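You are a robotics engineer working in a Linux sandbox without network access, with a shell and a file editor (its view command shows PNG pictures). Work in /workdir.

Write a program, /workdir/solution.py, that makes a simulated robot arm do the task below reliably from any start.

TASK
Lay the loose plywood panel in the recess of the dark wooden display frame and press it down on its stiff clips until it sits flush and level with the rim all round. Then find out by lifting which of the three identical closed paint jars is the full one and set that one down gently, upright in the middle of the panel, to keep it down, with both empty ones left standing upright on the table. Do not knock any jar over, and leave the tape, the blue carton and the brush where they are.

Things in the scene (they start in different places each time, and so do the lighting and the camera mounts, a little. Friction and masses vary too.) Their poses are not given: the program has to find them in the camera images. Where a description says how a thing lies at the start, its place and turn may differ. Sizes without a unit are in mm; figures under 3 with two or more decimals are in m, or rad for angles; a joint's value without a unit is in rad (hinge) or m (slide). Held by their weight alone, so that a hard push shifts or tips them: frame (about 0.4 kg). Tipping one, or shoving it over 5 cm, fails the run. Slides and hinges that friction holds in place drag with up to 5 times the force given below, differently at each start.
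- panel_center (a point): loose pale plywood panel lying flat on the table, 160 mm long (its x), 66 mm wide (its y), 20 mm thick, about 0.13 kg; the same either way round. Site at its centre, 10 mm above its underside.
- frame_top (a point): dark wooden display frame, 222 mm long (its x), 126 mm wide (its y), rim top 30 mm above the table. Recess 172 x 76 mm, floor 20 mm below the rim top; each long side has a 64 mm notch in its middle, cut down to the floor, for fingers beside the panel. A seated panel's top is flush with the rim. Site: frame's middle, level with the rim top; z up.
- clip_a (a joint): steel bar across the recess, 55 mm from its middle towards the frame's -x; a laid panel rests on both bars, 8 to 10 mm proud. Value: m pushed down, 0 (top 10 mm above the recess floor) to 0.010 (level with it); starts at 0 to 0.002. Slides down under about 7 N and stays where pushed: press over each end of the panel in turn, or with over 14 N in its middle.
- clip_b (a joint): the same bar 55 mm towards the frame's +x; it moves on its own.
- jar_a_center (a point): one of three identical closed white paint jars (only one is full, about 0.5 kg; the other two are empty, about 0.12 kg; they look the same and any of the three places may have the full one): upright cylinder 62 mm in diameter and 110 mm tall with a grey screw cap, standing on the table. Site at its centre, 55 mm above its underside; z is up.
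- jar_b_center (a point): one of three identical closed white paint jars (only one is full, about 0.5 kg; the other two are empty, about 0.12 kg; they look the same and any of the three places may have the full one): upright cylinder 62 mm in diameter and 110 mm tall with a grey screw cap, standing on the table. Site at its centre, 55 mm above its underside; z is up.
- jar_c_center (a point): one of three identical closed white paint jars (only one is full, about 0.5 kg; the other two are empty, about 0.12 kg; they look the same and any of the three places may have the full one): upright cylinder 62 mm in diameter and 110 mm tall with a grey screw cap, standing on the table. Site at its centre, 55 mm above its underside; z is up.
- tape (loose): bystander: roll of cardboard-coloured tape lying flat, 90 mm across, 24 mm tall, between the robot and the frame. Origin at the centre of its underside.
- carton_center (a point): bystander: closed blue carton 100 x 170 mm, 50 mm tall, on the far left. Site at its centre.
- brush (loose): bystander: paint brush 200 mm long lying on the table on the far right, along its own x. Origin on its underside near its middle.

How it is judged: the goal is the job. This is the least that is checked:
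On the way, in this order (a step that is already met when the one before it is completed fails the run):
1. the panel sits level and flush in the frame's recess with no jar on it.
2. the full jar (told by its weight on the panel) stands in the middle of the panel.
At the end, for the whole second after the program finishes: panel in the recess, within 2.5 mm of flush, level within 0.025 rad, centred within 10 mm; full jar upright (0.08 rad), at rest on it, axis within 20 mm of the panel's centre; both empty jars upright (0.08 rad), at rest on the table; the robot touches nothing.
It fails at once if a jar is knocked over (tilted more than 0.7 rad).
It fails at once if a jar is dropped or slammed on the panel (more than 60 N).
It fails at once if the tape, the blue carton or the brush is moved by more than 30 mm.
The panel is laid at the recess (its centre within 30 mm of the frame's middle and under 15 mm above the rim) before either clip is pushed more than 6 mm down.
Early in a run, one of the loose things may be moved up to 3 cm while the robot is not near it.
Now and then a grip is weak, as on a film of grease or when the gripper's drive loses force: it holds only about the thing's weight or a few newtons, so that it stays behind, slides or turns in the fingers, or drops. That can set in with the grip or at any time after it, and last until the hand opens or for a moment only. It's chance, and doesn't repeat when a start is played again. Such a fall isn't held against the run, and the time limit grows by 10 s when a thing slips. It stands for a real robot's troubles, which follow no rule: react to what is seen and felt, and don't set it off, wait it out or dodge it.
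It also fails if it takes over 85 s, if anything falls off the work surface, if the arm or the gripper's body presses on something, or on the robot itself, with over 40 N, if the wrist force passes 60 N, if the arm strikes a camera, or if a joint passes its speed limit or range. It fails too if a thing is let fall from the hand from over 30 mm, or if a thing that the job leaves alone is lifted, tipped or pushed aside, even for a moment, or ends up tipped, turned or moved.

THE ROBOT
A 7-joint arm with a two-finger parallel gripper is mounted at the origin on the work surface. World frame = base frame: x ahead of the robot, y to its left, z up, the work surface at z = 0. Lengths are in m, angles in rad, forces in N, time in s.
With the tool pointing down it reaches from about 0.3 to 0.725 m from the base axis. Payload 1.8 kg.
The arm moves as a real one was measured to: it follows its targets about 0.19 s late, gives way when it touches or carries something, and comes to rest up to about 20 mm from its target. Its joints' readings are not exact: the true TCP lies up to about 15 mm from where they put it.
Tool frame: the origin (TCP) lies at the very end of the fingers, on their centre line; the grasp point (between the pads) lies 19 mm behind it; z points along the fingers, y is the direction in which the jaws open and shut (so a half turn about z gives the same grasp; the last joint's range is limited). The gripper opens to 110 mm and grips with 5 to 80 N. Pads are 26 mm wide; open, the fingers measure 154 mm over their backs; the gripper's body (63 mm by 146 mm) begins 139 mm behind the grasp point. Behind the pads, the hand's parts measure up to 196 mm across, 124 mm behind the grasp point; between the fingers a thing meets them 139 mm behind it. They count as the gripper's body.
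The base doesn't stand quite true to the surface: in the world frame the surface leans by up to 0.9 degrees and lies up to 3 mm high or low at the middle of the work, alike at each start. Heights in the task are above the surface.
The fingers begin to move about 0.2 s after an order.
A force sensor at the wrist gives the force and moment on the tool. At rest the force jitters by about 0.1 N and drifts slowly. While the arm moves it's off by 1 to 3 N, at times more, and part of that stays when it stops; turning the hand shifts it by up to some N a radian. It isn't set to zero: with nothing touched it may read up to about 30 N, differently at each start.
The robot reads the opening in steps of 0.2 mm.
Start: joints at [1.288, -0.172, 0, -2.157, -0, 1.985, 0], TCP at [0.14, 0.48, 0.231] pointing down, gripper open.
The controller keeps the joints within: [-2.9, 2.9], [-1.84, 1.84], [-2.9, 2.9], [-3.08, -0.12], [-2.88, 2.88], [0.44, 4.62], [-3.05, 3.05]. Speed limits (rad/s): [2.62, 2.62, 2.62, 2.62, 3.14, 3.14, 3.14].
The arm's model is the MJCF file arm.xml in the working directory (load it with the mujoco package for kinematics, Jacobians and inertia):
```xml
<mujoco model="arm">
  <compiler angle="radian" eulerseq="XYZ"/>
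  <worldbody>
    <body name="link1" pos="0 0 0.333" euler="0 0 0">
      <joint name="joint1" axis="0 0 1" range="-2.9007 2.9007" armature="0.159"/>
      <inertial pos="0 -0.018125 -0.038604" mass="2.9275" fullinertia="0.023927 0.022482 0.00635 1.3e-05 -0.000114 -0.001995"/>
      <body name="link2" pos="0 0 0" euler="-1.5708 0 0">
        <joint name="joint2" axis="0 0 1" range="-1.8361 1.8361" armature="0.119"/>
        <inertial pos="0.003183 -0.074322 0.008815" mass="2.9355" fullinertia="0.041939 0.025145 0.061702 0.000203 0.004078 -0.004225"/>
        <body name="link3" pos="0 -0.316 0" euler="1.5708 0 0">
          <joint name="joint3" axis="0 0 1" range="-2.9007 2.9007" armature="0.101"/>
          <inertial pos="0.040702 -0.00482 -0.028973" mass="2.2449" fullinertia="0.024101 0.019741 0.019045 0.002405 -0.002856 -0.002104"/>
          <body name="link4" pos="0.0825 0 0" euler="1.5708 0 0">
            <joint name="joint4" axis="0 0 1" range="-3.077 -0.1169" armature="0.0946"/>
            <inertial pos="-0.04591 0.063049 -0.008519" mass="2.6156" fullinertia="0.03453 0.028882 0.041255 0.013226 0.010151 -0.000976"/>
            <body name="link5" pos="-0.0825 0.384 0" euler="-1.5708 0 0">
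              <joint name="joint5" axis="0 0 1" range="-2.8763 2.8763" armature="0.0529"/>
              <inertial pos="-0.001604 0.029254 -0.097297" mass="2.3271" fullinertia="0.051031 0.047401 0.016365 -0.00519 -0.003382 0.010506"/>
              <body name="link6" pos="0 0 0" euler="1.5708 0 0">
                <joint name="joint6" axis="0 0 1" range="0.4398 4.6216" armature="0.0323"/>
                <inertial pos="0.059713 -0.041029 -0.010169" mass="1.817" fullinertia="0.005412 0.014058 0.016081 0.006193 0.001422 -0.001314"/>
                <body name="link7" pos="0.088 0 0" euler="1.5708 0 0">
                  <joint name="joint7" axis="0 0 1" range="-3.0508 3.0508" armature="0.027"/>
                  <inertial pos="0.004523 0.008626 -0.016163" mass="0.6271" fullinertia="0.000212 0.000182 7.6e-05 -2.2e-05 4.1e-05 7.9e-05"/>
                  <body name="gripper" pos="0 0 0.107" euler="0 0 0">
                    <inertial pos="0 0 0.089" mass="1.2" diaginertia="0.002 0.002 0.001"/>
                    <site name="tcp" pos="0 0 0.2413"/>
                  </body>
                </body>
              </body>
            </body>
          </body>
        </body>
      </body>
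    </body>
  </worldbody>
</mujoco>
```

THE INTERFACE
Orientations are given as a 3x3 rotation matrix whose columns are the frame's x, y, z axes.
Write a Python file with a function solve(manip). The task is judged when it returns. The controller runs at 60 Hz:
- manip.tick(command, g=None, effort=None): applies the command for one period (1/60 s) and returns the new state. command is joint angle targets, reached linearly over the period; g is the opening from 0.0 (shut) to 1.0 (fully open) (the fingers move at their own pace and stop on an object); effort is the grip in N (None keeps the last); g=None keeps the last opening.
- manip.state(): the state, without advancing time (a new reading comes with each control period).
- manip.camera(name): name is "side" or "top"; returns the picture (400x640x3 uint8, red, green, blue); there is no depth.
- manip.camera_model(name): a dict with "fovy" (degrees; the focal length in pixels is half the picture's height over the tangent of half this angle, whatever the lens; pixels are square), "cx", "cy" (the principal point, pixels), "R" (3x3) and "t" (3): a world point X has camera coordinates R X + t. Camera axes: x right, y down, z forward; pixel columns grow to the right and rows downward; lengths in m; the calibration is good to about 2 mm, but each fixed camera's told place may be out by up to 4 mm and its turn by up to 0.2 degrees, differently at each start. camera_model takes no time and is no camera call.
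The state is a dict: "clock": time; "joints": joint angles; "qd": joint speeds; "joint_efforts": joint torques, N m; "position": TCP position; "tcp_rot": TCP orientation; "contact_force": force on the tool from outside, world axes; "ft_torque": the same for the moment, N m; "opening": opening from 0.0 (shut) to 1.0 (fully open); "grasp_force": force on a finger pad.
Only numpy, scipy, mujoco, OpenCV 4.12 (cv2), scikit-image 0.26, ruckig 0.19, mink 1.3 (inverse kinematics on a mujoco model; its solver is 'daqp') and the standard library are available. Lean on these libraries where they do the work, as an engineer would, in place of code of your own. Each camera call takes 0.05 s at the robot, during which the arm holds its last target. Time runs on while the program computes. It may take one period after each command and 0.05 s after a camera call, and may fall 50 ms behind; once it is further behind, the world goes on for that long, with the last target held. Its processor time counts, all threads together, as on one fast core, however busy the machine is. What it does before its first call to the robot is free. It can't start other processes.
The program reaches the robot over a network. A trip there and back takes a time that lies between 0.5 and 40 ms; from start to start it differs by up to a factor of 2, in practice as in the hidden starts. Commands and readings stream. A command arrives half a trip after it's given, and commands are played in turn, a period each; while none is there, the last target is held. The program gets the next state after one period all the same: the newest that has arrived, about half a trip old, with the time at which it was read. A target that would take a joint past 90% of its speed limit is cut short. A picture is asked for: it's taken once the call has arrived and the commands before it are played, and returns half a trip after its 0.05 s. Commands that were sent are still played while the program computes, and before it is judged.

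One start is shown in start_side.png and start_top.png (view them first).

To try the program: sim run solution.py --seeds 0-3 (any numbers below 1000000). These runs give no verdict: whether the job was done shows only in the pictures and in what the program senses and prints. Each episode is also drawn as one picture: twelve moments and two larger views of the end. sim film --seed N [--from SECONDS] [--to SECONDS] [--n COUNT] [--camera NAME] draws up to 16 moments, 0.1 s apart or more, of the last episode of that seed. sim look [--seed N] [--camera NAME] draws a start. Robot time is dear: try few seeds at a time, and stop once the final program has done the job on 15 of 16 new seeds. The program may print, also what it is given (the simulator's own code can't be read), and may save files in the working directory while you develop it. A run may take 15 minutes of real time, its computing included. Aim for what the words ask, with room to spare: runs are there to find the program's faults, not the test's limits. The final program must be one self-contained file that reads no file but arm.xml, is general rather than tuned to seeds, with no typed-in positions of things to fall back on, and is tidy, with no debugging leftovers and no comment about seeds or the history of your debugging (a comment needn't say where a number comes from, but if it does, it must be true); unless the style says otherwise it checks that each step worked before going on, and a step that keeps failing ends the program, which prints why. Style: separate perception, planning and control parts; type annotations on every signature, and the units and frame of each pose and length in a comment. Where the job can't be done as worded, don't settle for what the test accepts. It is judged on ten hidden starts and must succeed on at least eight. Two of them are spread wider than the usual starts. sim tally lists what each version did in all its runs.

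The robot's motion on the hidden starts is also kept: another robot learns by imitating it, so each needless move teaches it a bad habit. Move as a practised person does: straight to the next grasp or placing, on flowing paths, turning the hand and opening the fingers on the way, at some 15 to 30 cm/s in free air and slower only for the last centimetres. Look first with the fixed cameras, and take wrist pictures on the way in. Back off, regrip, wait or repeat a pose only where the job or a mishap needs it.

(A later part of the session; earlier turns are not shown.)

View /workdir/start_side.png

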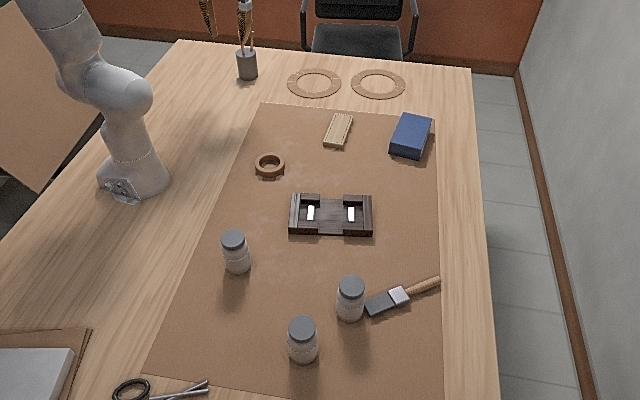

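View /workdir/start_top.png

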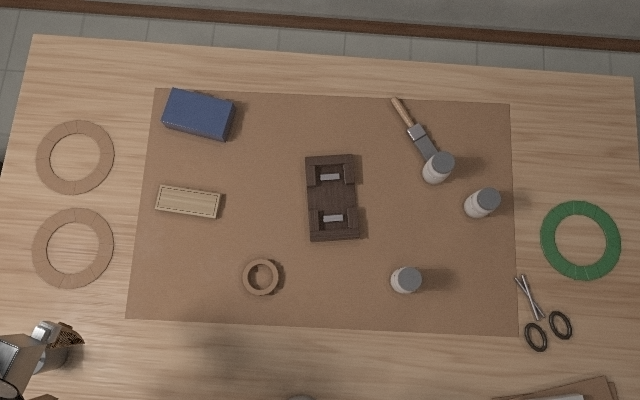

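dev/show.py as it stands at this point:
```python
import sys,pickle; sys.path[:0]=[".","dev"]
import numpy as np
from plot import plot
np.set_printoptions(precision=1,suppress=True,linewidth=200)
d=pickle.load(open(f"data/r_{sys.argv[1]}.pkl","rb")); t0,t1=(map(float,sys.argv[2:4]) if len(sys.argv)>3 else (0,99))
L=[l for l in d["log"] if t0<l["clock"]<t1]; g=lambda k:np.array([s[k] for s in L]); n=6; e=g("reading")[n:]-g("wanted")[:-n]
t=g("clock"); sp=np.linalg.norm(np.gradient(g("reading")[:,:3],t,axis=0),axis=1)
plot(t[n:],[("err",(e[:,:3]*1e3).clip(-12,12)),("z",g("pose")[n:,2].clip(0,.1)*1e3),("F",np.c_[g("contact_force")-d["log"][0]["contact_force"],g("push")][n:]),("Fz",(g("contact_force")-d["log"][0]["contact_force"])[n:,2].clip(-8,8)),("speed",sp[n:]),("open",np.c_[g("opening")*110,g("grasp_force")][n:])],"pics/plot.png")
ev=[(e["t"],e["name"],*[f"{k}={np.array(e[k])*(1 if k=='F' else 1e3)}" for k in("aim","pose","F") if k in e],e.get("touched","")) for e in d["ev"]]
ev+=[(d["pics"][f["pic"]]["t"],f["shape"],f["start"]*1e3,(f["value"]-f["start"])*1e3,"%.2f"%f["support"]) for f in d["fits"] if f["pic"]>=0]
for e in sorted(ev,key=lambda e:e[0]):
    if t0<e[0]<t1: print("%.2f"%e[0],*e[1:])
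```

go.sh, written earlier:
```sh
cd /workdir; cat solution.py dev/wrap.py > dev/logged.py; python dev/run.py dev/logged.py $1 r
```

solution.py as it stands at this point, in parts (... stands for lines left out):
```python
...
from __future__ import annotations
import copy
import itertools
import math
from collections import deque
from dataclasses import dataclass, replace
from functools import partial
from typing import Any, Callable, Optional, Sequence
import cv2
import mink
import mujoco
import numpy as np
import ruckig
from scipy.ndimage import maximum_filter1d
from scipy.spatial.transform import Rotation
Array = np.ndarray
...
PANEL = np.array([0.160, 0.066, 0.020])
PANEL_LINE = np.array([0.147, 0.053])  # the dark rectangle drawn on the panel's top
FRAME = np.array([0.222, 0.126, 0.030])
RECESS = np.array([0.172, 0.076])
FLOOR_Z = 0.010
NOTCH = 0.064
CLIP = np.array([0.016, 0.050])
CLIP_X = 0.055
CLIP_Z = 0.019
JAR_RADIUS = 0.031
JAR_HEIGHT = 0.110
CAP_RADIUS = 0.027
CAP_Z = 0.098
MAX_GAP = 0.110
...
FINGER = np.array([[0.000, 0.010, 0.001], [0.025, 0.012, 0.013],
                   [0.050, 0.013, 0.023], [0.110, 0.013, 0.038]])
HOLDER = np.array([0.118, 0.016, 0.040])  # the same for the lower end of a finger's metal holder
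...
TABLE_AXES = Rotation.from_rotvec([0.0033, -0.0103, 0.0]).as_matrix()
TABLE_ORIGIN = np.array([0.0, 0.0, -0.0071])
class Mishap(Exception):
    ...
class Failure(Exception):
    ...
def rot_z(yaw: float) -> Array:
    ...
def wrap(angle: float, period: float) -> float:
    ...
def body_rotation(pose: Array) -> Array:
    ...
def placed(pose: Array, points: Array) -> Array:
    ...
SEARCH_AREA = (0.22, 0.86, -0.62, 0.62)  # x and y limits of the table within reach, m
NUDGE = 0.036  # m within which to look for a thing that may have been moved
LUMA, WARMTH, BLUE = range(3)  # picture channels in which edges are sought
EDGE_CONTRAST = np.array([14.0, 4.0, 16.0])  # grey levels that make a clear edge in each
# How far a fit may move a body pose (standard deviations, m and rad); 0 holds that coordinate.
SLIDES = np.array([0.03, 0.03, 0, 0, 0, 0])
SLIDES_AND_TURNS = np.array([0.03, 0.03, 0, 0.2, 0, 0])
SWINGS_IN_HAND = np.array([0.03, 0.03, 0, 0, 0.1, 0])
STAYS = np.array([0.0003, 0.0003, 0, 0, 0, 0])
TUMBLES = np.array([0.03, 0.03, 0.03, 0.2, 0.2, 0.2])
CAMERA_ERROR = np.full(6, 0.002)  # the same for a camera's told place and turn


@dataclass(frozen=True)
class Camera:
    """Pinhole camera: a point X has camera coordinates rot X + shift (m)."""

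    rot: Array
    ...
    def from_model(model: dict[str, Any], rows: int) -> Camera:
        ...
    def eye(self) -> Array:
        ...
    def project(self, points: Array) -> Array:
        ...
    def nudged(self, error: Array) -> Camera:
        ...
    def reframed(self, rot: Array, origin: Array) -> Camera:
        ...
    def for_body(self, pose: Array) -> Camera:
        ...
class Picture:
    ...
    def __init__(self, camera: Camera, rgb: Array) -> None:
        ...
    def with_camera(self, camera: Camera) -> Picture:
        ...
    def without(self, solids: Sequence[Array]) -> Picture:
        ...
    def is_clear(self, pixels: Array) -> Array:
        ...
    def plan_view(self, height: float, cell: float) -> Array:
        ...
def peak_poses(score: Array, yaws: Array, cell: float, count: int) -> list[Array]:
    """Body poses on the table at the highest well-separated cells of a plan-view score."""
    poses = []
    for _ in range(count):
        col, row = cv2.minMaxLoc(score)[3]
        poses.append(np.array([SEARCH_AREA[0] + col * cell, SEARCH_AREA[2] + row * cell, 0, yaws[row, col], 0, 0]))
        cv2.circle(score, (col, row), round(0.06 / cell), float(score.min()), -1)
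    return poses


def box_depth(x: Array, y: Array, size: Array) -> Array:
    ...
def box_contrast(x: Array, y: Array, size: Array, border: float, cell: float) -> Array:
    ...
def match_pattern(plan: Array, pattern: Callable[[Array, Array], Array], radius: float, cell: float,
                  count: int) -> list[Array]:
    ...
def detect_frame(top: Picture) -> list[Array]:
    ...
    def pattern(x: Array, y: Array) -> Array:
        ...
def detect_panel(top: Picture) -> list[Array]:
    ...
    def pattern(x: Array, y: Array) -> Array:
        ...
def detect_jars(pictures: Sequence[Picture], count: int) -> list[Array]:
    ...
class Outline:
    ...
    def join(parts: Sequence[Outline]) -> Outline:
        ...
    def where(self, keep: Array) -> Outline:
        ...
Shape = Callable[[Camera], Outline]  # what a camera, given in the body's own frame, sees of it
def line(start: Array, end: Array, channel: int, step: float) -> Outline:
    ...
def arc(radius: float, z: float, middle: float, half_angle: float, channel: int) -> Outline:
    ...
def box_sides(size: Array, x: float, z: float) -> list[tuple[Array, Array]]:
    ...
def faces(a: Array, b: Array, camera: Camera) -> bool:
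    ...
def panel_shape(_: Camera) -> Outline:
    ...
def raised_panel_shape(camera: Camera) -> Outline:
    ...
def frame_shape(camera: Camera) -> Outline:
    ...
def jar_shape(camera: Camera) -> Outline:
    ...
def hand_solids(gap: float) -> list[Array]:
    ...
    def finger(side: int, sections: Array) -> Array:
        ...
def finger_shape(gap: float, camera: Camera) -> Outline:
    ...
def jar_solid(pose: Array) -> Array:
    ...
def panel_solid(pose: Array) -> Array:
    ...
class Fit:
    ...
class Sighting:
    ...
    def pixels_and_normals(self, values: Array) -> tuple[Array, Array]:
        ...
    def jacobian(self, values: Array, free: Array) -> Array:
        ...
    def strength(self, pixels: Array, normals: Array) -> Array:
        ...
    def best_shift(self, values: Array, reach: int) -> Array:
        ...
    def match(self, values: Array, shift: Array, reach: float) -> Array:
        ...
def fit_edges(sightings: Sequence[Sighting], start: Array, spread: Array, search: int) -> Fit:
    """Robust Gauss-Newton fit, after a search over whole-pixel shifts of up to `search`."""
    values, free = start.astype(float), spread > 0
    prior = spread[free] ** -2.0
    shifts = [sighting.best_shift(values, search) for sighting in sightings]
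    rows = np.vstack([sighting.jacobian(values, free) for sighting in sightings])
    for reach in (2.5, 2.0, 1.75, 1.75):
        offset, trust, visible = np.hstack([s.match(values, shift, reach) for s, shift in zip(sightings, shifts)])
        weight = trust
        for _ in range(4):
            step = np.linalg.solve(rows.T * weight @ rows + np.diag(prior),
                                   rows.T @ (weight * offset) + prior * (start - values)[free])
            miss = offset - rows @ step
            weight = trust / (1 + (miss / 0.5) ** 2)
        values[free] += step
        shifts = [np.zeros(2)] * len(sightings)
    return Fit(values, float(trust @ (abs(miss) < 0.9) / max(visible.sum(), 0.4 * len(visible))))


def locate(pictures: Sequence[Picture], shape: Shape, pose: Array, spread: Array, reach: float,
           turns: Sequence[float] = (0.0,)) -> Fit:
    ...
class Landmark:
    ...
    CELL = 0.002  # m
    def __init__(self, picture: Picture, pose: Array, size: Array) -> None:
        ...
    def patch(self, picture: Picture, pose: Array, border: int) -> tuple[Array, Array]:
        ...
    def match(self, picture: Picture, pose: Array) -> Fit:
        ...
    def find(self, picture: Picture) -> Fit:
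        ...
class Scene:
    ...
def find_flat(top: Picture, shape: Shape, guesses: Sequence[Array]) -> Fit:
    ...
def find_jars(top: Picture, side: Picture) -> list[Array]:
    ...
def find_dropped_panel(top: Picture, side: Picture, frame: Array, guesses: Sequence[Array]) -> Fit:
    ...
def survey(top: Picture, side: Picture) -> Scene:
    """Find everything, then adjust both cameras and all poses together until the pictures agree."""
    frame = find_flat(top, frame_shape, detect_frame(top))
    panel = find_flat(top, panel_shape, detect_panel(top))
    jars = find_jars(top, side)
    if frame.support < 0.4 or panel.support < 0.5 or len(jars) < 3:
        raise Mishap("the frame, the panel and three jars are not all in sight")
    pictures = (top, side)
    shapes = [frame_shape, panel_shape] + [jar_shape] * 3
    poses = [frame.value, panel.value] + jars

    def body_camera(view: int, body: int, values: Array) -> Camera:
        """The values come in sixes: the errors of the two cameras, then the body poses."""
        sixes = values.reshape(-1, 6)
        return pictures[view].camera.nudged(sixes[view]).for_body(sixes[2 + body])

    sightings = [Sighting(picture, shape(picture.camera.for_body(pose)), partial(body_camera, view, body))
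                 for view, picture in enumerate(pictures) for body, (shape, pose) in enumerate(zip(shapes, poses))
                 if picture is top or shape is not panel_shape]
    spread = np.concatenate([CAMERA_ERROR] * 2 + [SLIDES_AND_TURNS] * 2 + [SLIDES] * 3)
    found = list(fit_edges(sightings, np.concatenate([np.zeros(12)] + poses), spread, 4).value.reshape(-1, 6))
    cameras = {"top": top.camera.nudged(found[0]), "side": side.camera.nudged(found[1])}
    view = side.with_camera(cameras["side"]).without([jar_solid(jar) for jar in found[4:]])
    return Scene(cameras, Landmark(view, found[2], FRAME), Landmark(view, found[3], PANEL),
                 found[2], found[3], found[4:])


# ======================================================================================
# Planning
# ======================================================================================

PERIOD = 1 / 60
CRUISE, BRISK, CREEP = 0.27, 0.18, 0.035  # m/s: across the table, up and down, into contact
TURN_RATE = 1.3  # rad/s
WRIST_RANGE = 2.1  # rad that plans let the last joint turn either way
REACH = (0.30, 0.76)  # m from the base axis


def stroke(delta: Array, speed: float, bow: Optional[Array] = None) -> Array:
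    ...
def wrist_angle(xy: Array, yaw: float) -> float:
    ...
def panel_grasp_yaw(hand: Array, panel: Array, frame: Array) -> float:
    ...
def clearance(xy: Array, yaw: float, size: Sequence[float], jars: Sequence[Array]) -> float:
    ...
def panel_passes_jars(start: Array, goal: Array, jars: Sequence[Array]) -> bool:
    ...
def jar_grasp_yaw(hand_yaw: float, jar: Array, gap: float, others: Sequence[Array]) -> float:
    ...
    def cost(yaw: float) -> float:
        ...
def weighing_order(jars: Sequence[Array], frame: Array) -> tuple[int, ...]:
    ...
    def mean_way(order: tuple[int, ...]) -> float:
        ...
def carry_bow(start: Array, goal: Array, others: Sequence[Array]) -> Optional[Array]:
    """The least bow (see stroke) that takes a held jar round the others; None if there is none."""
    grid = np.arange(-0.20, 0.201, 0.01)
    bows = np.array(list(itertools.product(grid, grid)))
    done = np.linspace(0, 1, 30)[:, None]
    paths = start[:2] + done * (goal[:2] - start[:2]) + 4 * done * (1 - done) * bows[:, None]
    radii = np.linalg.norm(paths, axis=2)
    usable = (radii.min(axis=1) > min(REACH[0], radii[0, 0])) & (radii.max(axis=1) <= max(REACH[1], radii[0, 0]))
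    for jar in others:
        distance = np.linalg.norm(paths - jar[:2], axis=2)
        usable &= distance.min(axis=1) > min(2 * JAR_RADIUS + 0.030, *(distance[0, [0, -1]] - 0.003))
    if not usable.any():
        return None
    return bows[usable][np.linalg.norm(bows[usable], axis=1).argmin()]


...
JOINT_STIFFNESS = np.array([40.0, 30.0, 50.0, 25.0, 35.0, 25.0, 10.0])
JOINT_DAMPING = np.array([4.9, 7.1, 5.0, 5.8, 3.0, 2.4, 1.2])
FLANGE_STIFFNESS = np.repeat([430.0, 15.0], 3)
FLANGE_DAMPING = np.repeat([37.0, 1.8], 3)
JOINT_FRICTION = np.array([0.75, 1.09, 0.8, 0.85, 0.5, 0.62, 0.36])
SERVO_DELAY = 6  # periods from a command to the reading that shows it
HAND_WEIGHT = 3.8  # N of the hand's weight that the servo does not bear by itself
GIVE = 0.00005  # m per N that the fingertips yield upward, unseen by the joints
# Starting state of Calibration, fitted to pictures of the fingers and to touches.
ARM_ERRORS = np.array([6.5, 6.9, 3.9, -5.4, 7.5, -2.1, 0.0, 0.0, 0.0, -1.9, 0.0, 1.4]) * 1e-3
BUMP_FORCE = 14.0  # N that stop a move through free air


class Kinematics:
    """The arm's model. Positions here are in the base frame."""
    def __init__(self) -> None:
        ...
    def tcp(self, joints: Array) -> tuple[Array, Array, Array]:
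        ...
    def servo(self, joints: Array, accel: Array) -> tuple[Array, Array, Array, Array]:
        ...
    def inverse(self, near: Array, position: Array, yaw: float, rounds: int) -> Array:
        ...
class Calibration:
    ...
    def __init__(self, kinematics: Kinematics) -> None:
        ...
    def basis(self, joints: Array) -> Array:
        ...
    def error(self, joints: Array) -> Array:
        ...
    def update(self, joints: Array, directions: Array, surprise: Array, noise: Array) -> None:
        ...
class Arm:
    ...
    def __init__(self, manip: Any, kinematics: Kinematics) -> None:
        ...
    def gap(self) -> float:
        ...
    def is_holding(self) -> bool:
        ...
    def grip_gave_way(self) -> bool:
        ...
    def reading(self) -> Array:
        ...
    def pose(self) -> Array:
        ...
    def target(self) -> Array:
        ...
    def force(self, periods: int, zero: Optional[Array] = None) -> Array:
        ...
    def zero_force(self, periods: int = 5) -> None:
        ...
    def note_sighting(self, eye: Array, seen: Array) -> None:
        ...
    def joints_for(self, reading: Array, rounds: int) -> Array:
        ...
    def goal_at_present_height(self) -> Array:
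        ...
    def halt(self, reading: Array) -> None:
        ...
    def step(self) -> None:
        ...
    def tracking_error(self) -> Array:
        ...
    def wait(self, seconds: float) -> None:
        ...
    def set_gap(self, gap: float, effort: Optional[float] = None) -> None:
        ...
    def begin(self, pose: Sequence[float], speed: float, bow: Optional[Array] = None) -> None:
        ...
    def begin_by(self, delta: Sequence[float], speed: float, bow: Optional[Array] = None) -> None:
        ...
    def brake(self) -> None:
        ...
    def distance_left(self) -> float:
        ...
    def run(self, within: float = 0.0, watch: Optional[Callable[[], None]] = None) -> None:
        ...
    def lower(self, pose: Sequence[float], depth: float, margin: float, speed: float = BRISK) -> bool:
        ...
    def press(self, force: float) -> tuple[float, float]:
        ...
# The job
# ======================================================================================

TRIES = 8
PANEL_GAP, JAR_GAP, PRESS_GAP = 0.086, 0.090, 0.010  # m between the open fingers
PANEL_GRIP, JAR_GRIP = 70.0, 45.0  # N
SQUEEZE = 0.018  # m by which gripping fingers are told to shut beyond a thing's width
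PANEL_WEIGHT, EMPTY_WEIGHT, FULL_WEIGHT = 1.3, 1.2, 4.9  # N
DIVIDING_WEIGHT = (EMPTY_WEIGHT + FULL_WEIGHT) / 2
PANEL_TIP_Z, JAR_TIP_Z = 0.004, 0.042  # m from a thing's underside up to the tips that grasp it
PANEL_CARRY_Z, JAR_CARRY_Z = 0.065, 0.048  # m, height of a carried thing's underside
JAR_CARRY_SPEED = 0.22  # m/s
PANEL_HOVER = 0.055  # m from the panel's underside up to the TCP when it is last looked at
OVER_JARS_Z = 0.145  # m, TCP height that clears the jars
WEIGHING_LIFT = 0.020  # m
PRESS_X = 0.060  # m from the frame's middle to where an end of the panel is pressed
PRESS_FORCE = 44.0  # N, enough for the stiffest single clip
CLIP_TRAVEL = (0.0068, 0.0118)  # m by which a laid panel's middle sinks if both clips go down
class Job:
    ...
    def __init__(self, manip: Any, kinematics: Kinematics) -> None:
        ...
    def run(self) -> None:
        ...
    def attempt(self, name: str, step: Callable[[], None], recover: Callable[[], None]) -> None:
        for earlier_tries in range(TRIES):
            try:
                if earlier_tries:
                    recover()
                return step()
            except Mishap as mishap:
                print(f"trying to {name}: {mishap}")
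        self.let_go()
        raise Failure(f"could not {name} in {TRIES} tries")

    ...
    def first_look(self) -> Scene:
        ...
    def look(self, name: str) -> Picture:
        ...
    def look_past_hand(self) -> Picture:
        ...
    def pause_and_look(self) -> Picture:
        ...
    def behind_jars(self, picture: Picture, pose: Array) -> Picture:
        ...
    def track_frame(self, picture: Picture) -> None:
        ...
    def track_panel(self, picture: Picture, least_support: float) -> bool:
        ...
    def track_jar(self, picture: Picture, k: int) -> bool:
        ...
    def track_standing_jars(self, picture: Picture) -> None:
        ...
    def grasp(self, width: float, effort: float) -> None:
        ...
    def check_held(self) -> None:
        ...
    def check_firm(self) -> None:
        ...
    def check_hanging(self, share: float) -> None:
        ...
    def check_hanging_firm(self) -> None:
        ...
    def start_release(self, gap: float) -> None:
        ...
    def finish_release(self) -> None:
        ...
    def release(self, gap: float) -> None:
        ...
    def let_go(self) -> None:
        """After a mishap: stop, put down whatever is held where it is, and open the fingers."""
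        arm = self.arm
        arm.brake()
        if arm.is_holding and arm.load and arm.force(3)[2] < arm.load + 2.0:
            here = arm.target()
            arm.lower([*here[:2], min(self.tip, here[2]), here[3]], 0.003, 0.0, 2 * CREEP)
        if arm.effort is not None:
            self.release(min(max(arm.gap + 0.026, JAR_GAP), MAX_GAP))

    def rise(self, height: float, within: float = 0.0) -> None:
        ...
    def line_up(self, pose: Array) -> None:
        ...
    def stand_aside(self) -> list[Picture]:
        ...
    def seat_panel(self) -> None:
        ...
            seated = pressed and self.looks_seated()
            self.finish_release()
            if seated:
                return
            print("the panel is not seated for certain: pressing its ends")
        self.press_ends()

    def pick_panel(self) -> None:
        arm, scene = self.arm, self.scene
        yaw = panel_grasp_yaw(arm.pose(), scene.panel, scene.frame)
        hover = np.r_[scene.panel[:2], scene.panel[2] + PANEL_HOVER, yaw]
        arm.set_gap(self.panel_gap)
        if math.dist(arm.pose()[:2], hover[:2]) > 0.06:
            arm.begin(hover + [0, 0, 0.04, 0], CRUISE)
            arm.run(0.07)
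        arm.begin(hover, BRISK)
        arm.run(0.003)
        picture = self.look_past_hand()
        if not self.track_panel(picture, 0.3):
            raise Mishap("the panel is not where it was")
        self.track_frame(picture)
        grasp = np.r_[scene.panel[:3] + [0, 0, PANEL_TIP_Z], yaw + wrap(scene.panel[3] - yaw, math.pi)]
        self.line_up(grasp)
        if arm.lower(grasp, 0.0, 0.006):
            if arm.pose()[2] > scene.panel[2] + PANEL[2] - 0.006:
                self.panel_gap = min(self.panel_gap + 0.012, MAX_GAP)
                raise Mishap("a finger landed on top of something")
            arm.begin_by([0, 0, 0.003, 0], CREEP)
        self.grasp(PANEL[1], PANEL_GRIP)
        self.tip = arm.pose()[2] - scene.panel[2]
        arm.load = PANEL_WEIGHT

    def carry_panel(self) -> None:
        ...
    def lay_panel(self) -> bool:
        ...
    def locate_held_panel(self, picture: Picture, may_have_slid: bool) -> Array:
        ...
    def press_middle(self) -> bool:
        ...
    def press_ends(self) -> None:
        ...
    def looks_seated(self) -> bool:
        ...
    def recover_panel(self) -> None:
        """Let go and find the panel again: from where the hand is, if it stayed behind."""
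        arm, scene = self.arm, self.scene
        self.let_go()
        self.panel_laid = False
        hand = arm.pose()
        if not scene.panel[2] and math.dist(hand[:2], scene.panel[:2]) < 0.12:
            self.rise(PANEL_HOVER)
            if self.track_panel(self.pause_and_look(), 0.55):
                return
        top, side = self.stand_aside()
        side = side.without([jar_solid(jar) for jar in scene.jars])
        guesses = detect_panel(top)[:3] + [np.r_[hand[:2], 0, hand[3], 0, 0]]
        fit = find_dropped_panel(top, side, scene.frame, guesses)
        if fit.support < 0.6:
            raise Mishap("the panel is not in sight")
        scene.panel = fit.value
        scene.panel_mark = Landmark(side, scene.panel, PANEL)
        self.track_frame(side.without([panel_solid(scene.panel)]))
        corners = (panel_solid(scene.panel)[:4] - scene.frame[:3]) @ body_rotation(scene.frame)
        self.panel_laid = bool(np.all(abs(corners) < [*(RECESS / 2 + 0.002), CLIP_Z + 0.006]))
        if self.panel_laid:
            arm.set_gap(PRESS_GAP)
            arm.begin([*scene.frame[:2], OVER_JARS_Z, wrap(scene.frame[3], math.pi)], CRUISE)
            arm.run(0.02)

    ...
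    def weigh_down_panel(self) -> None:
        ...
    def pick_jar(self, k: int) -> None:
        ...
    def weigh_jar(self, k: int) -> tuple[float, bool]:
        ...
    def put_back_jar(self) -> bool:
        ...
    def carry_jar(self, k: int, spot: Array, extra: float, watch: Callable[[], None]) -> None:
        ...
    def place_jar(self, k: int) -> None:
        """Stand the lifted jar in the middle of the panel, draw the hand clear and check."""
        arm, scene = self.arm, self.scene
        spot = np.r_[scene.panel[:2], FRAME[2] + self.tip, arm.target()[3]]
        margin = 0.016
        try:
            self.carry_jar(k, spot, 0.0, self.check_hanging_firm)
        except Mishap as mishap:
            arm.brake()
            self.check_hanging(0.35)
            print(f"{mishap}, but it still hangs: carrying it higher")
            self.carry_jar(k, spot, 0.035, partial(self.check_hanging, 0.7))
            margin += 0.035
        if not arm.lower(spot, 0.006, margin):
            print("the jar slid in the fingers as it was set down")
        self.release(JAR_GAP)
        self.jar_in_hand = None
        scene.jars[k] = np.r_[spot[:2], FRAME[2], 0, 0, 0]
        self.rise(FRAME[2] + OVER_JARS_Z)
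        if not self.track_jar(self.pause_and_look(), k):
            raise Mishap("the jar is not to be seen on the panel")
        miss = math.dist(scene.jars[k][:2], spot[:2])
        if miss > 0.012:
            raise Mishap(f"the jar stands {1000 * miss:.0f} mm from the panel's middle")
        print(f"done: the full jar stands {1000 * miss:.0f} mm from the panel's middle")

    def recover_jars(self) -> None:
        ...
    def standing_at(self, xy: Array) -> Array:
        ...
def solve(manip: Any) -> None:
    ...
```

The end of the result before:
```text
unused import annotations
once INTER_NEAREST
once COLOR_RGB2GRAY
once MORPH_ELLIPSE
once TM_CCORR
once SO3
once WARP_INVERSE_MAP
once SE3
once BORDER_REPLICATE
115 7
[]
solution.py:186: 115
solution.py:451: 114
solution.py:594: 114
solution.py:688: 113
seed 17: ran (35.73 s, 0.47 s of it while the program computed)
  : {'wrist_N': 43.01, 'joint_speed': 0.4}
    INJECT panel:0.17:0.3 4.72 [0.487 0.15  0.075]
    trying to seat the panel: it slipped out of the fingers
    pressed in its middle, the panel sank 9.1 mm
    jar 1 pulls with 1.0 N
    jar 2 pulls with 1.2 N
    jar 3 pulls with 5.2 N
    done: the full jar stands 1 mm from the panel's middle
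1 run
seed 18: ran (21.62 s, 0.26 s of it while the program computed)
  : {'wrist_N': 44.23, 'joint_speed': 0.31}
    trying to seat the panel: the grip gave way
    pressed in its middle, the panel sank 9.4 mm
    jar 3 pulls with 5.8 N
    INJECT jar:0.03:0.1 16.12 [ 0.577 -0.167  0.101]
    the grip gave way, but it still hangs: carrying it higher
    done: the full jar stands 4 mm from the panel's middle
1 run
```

```bash
cd /workdir && sim film --seed 17 --from 4.5 --to 18 --n 12 --camera side; python dev/show.py 17 4 20 | grep -v jar_shape; python dev/show.py 18 2 22 | grep -v jar_shape; ls -t pics | head -4
```

View /workdir/pics/plot.png

```text
picture: /workdir/pics/part_3_17.png
9.57 raised_panel_shape [549.   90.5  19.   87.3   0.    0. ] [ -6.6  -2.9  11.3 -25.8  -3.    9. ] 0.99
9.57 raised_panel_shape [608.5  94.   19.   87.3   0.    0. ] [-24.6  -3.9  11.7 -24.5  -1.5  10.9] 0.67
9.57 panel_shape [  251.5   213.      0.  -1570.8     0.      0. ] [  7.1 -18.8 -22.9  19.2  19.7  41.1] 0.29
9.57 raised_panel_shape [578.3  48.8  19.  -94.3   0.    0. ] [ -20.2  -29.6  -13.4    8.2   -1.8 -118.1] 0.68
13.38 lower aim=[542.4  87.6  34.3  61.4] pose=[542.6  87.4  35.3  61.8] F=[ 0.4 -0.8 -0.6] False
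14.81 finger [577.5  49.   47.8 -93.5   0.    0. ] [-3.3  3.3  0.   0.   0.   0. ] 0.93
14.81 raised_panel_shape [574.7  50.6  43.6 -93.5   0.    0. ] [3.2 0.6 0.  0.  1.  0. ] 0.91
15.62 lower aim=[574.   48.9  23.5 -92.8] pose=[574.3  49.8  25.1 -94.5] F=[-1.6 -0.7  8.6] True
17.00 press pose=[573.8  49.7  16.1 -94.5] F=[ 0.1 -0.2 35.9] 
17.02 finger [574.8  49.8  16.8 -94.3   0.    0. ] [ 0.1 -1.   0.   0.   0.   0. ] 0.82
17.02 panel_shape [577.2  49.4  10.  -92.8   0.    0. ] [ 1.   0.8  0.  -2.3  0.   0. ] 1.00
3.36 lower aim=[ 404.9  186.1    4.  1131.6] pose=[ 404.8  185.7    4.4 1131.4] F=[ 0.4 -0.1 -0.5] False
4.72 lower aim=[ 405.   186.3    4.  1131.6] pose=[ 405.7  186.1    2.1 1131.3] F=[-0.6  0.3 -0.4] False
5.79 finger [ 405.7  186.3   55.2 1131.3    0.     0. ] [1.5 0.6 0.  0.  0.  0. ] 0.82
6.84 lower aim=[ 404.9  186.1    4.  1131.6] pose=[ 405.3  185.7    3.8 1131.3] F=[ 0.3  0.3 -0.5] False
9.43 finger [650.8 -32.7  47.1 142.5   0.    0. ] [-1.7  0.   0.   0.   0.   0. ] 0.79
9.43 raised_panel_shape [649.8 -32.2  43.5 142.5   0.    0. ] [-2.7  3.5  0.   0.  25.6  0. ] 0.89
10.26 lower aim=[653.3 -35.8  22.2 143.7] pose=[653.8 -35.5  23.5 141.9] F=[-1.7  0.2  7.4] True
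11.62 press pose=[653.2 -35.5  14.4 141.9] F=[ 0.7  0.2 40.3] 
11.64 finger [654.3 -35.6  15.7 141.9   0.    0. ] [ 1.7 13.8  0.   0.   0.   0. ] 0.80
11.64 panel_shape [650.7 -32.3  10.  143.7   0.    0. ] [  1.8   0.4   0.  -10.8   0.    0. ] 1.00
14.54 finger [ 557.8 -184.2   40.7  142.9    0.     0. ] [-0.7  0.3  0.   0.   0.   0. ] 0.88
15.22 finger [ 558.4 -184.2   60.2  143.1    0.     0. ] [-0.6 -0.4  0.   0.   0.   0. ] 0.87
18.79 lower aim=[652.5 -31.9  72.  141.9] pose=[652.2 -32.   90.8 141.2] F=[-3.1 -0.8  9.3] True
20.02 finger [653.2 -31.6 176.1 140.8   0.    0. ] [-0.2  0.2  0.   0.   0.   0. ] 0.81
plot.png
part_3_17.png
film_148_18.png
film_147_17.png
```

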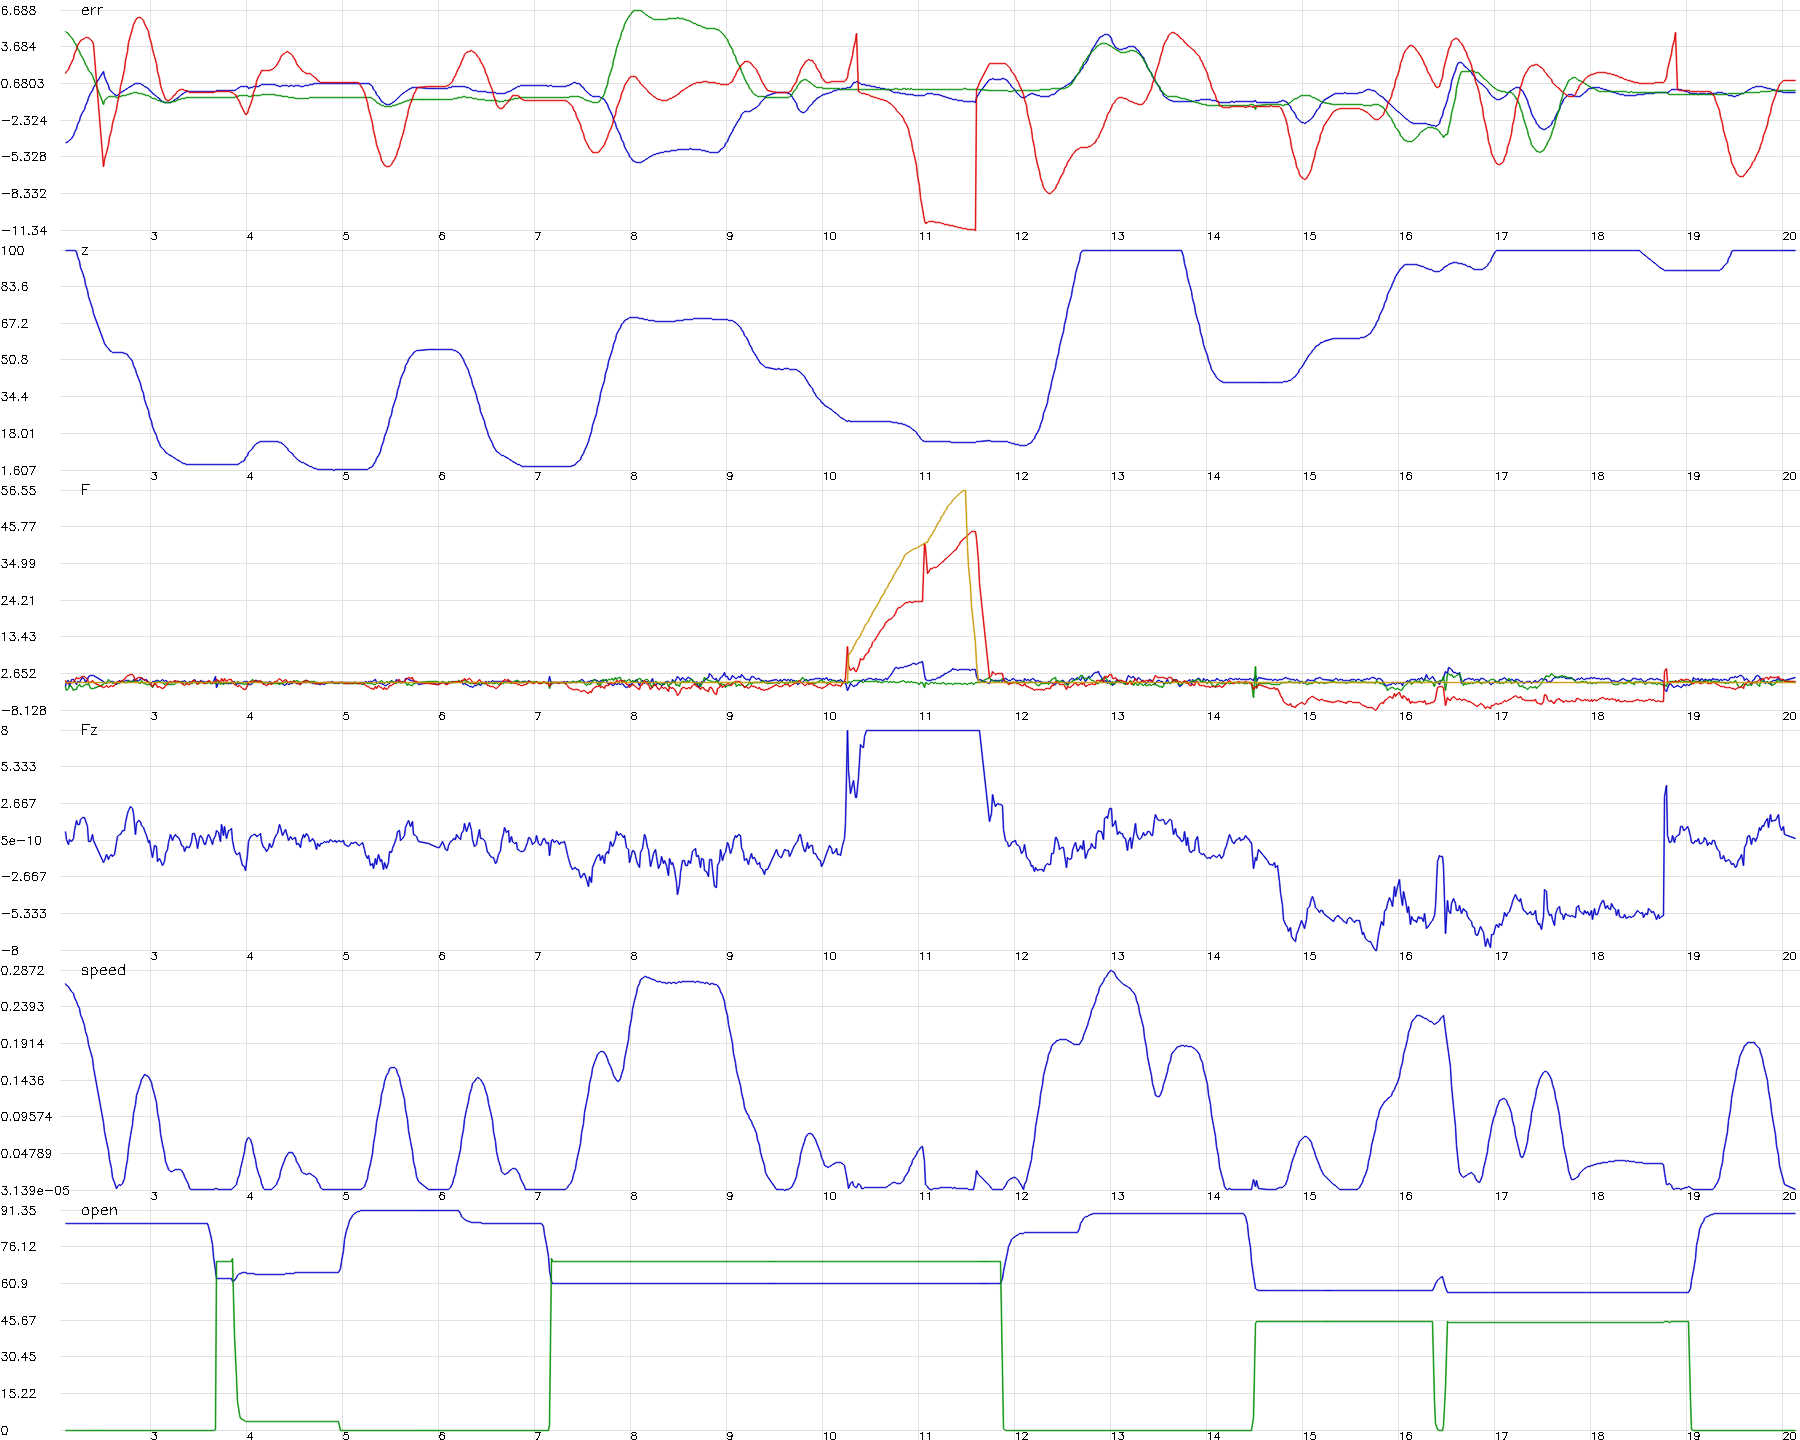

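```bash
cd /workdir && python - <<'E'
s=open("solution.py").read()
def rep(a,b):
    global s
    assert s.count(a)==1,(a,s.count(a)); s=s.replace(a,b)
rep('''    def pick_panel(self) -> None:
        arm, scene = self.arm, self.scene
        yaw =''','''    def is_at_panel(self) -> bool:
        return math.dist(self.arm.pose()[:3], self.scene.panel[:3] + [0, 0, PANEL_TIP_Z]) < 0.008

    def pick_panel(self) -> None:
        if not self.is_at_panel():
            self.reach_for_panel()
        self.grasp(PANEL[1], PANEL_GRIP)
        self.tip = self.arm.pose()[2] - self.scene.panel[2]
        self.arm.load = PANEL_WEIGHT

    def reach_for_panel(self) -> None:
        """Bring the open fingers down on either side of the panel, with a look on the way."""
        arm, scene = self.arm, self.scene
        yaw =''')
rep('''            arm.begin_by([0, 0, 0.003, 0], CREEP)
        self.grasp(PANEL[1], PANEL_GRIP)
        self.tip = arm.pose()[2] - scene.panel[2]
        arm.load = PANEL_WEIGHT
''','''            arm.begin_by([0, 0, 0.003, 0], CREEP)
''')
rep('''        """Let go and find the panel again: from where the hand is, if it stayed behind."""
        arm, scene = self.arm, self.scene
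        self.let_go()
        self.panel_laid = False
''','''        """Let go and, unless the panel is still between the fingers, find it again: from where
        the hand is, if it stayed behind."""
        arm, scene = self.arm, self.scene
        arm.brake()
        loosely_held = arm.is_holding and arm.grip_gave_way
        self.let_go()
        self.panel_laid = False
        if loosely_held and self.is_at_panel():
            return
''')
rep('''        """After a mishap: stop, put down whatever is held where it is, and open the fingers."""
        arm = self.arm
        arm.brake()
''','''        """After a mishap: put down whatever is held where it is, and open the fingers."""
        arm = self.arm
''')
rep('''        arm.brake()
        loosely_held''','''        loosely_held''')
rep('''                print(f"trying to {name}: {mishap}")
''','''                print(f"trying to {name}: {mishap}")
                self.arm.brake()
''')
rep('''        poses.append(np.array([SEARCH_AREA[0] + col * cell, SEARCH_AREA[2] + row * cell, 0, yaws[row, col], 0, 0]))
''','''        x, y = SEARCH_AREA[0] + col * cell, SEARCH_AREA[2] + row * cell
        poses.append(np.array([x, y, 0, yaws[row, col], 0, 0]))
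''')
rep('''        offset, trust, visible = np.hstack([s.match(values, shift, reach) for s, shift in zip(sightings, shifts)])
''','''        offset, trust, visible = np.hstack([sighting.match(values, shift, reach)
                                            for sighting, shift in zip(sightings, shifts)])
''')
rep('''                 for view, picture in enumerate(pictures) for body, (shape, pose) in enumerate(zip(shapes, poses))
''','''                 for view, picture in enumerate(pictures)
                 for body, (shape, pose) in enumerate(zip(shapes, poses))
''')
rep('''    usable = (radii.min(axis=1) > min(REACH[0], radii[0, 0])) & (radii.max(axis=1) <= max(REACH[1], radii[0, 0]))
''','''    ends = radii[0, [0, -1]]
    usable = np.all((radii > min(REACH[0], *ends) - 0.003) & (radii < max(REACH[1], *ends) + 0.003), axis=1)
''')
rep('''PANEL_WEIGHT, EMPTY_WEIGHT, FULL_WEIGHT = 1.3, 1.2, 4.9  # N
DIVIDING_WEIGHT = (EMPTY_WEIGHT + FULL_WEIGHT) / 2
''','''PANEL_WEIGHT, EMPTY_WEIGHT, FULL_WEIGHT = 1.3, 1.2, 4.9  # N
DIVIDING_WEIGHT = (EMPTY_WEIGHT + FULL_WEIGHT) / 2  # N
''')
rep('''PERIOD = 1 / 60
''','''PERIOD = 1 / 60  # s
''')
rep('''CAMERA_ERROR = np.full(6, 0.002)  # the same for a camera's told place and turn
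''','''CAMERA_ERROR = np.full(6, 0.002)  # standard deviations of a camera's told place (m) and turn (rad)
''')
rep('''# Starting state of Calibration, fitted''','''# Starting state of Calibration (rad, m, m/m), fitted''')
open("solution.py","w").write(s)
E
awk 'length>110{print FILENAME":"FNR": "length}' solution.py; cp solution.py dev/v5.py; bash dev/go.sh 200-203
```

View /workdir/pics/part_3_17.png

```text
solution.py:313: 112
solution.py:498: 112
solution.py:572: 112
seed 200: ran (22.58 s, 0.3 s of it while the program computed)
  : {'wrist_N': 43.98, 'joint_speed': 0.43}
    pressed in its middle, the panel sank 8.4 mm
    jar 2 pulls with 1.2 N
    jar 3 pulls with 5.3 N
    done: the full jar stands 1 mm from the panel's middle
seed 201: ran (19.66 s, 0.29 s of it while the program computed)
  : {'wrist_N': 45.03, 'joint_speed': 0.55}
    pressed in its middle, the panel sank 9.7 mm
    jar 1 pulls with 4.8 N
    trying to stand the full jar on the panel: the grip on the jar was too weak
    jar 1 pulls with 4.8 N
    done: the full jar stands 1 mm from the panel's middle
seed 202: ran (26.67 s, 0.29 s of it while the program computed)
  : {'wrist_N': 44.21, 'joint_speed': 0.39}
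    pressed in its middle, the panel sank 9.6 mm
    jar 2 pulls with 1.5 N
    jar 1 pulls with 0.4 N
    jar 3 pulls with 5.2 N
    done: the full jar stands 0 mm from the panel's middle
seed 203: ran (29.92 s, 0.3 s of it while the program computed)
  : {'wrist_N': 44.43, 'joint_speed': 0.41}
    pressed in its middle, the panel sank 8.6 mm
    jar 2 pulls with 1.3 N
    jar 1 pulls with 1.2 N
    jar 3 pulls with 5.1 N
    done: the full jar stands 0 mm from the panel's middle
4 run
```

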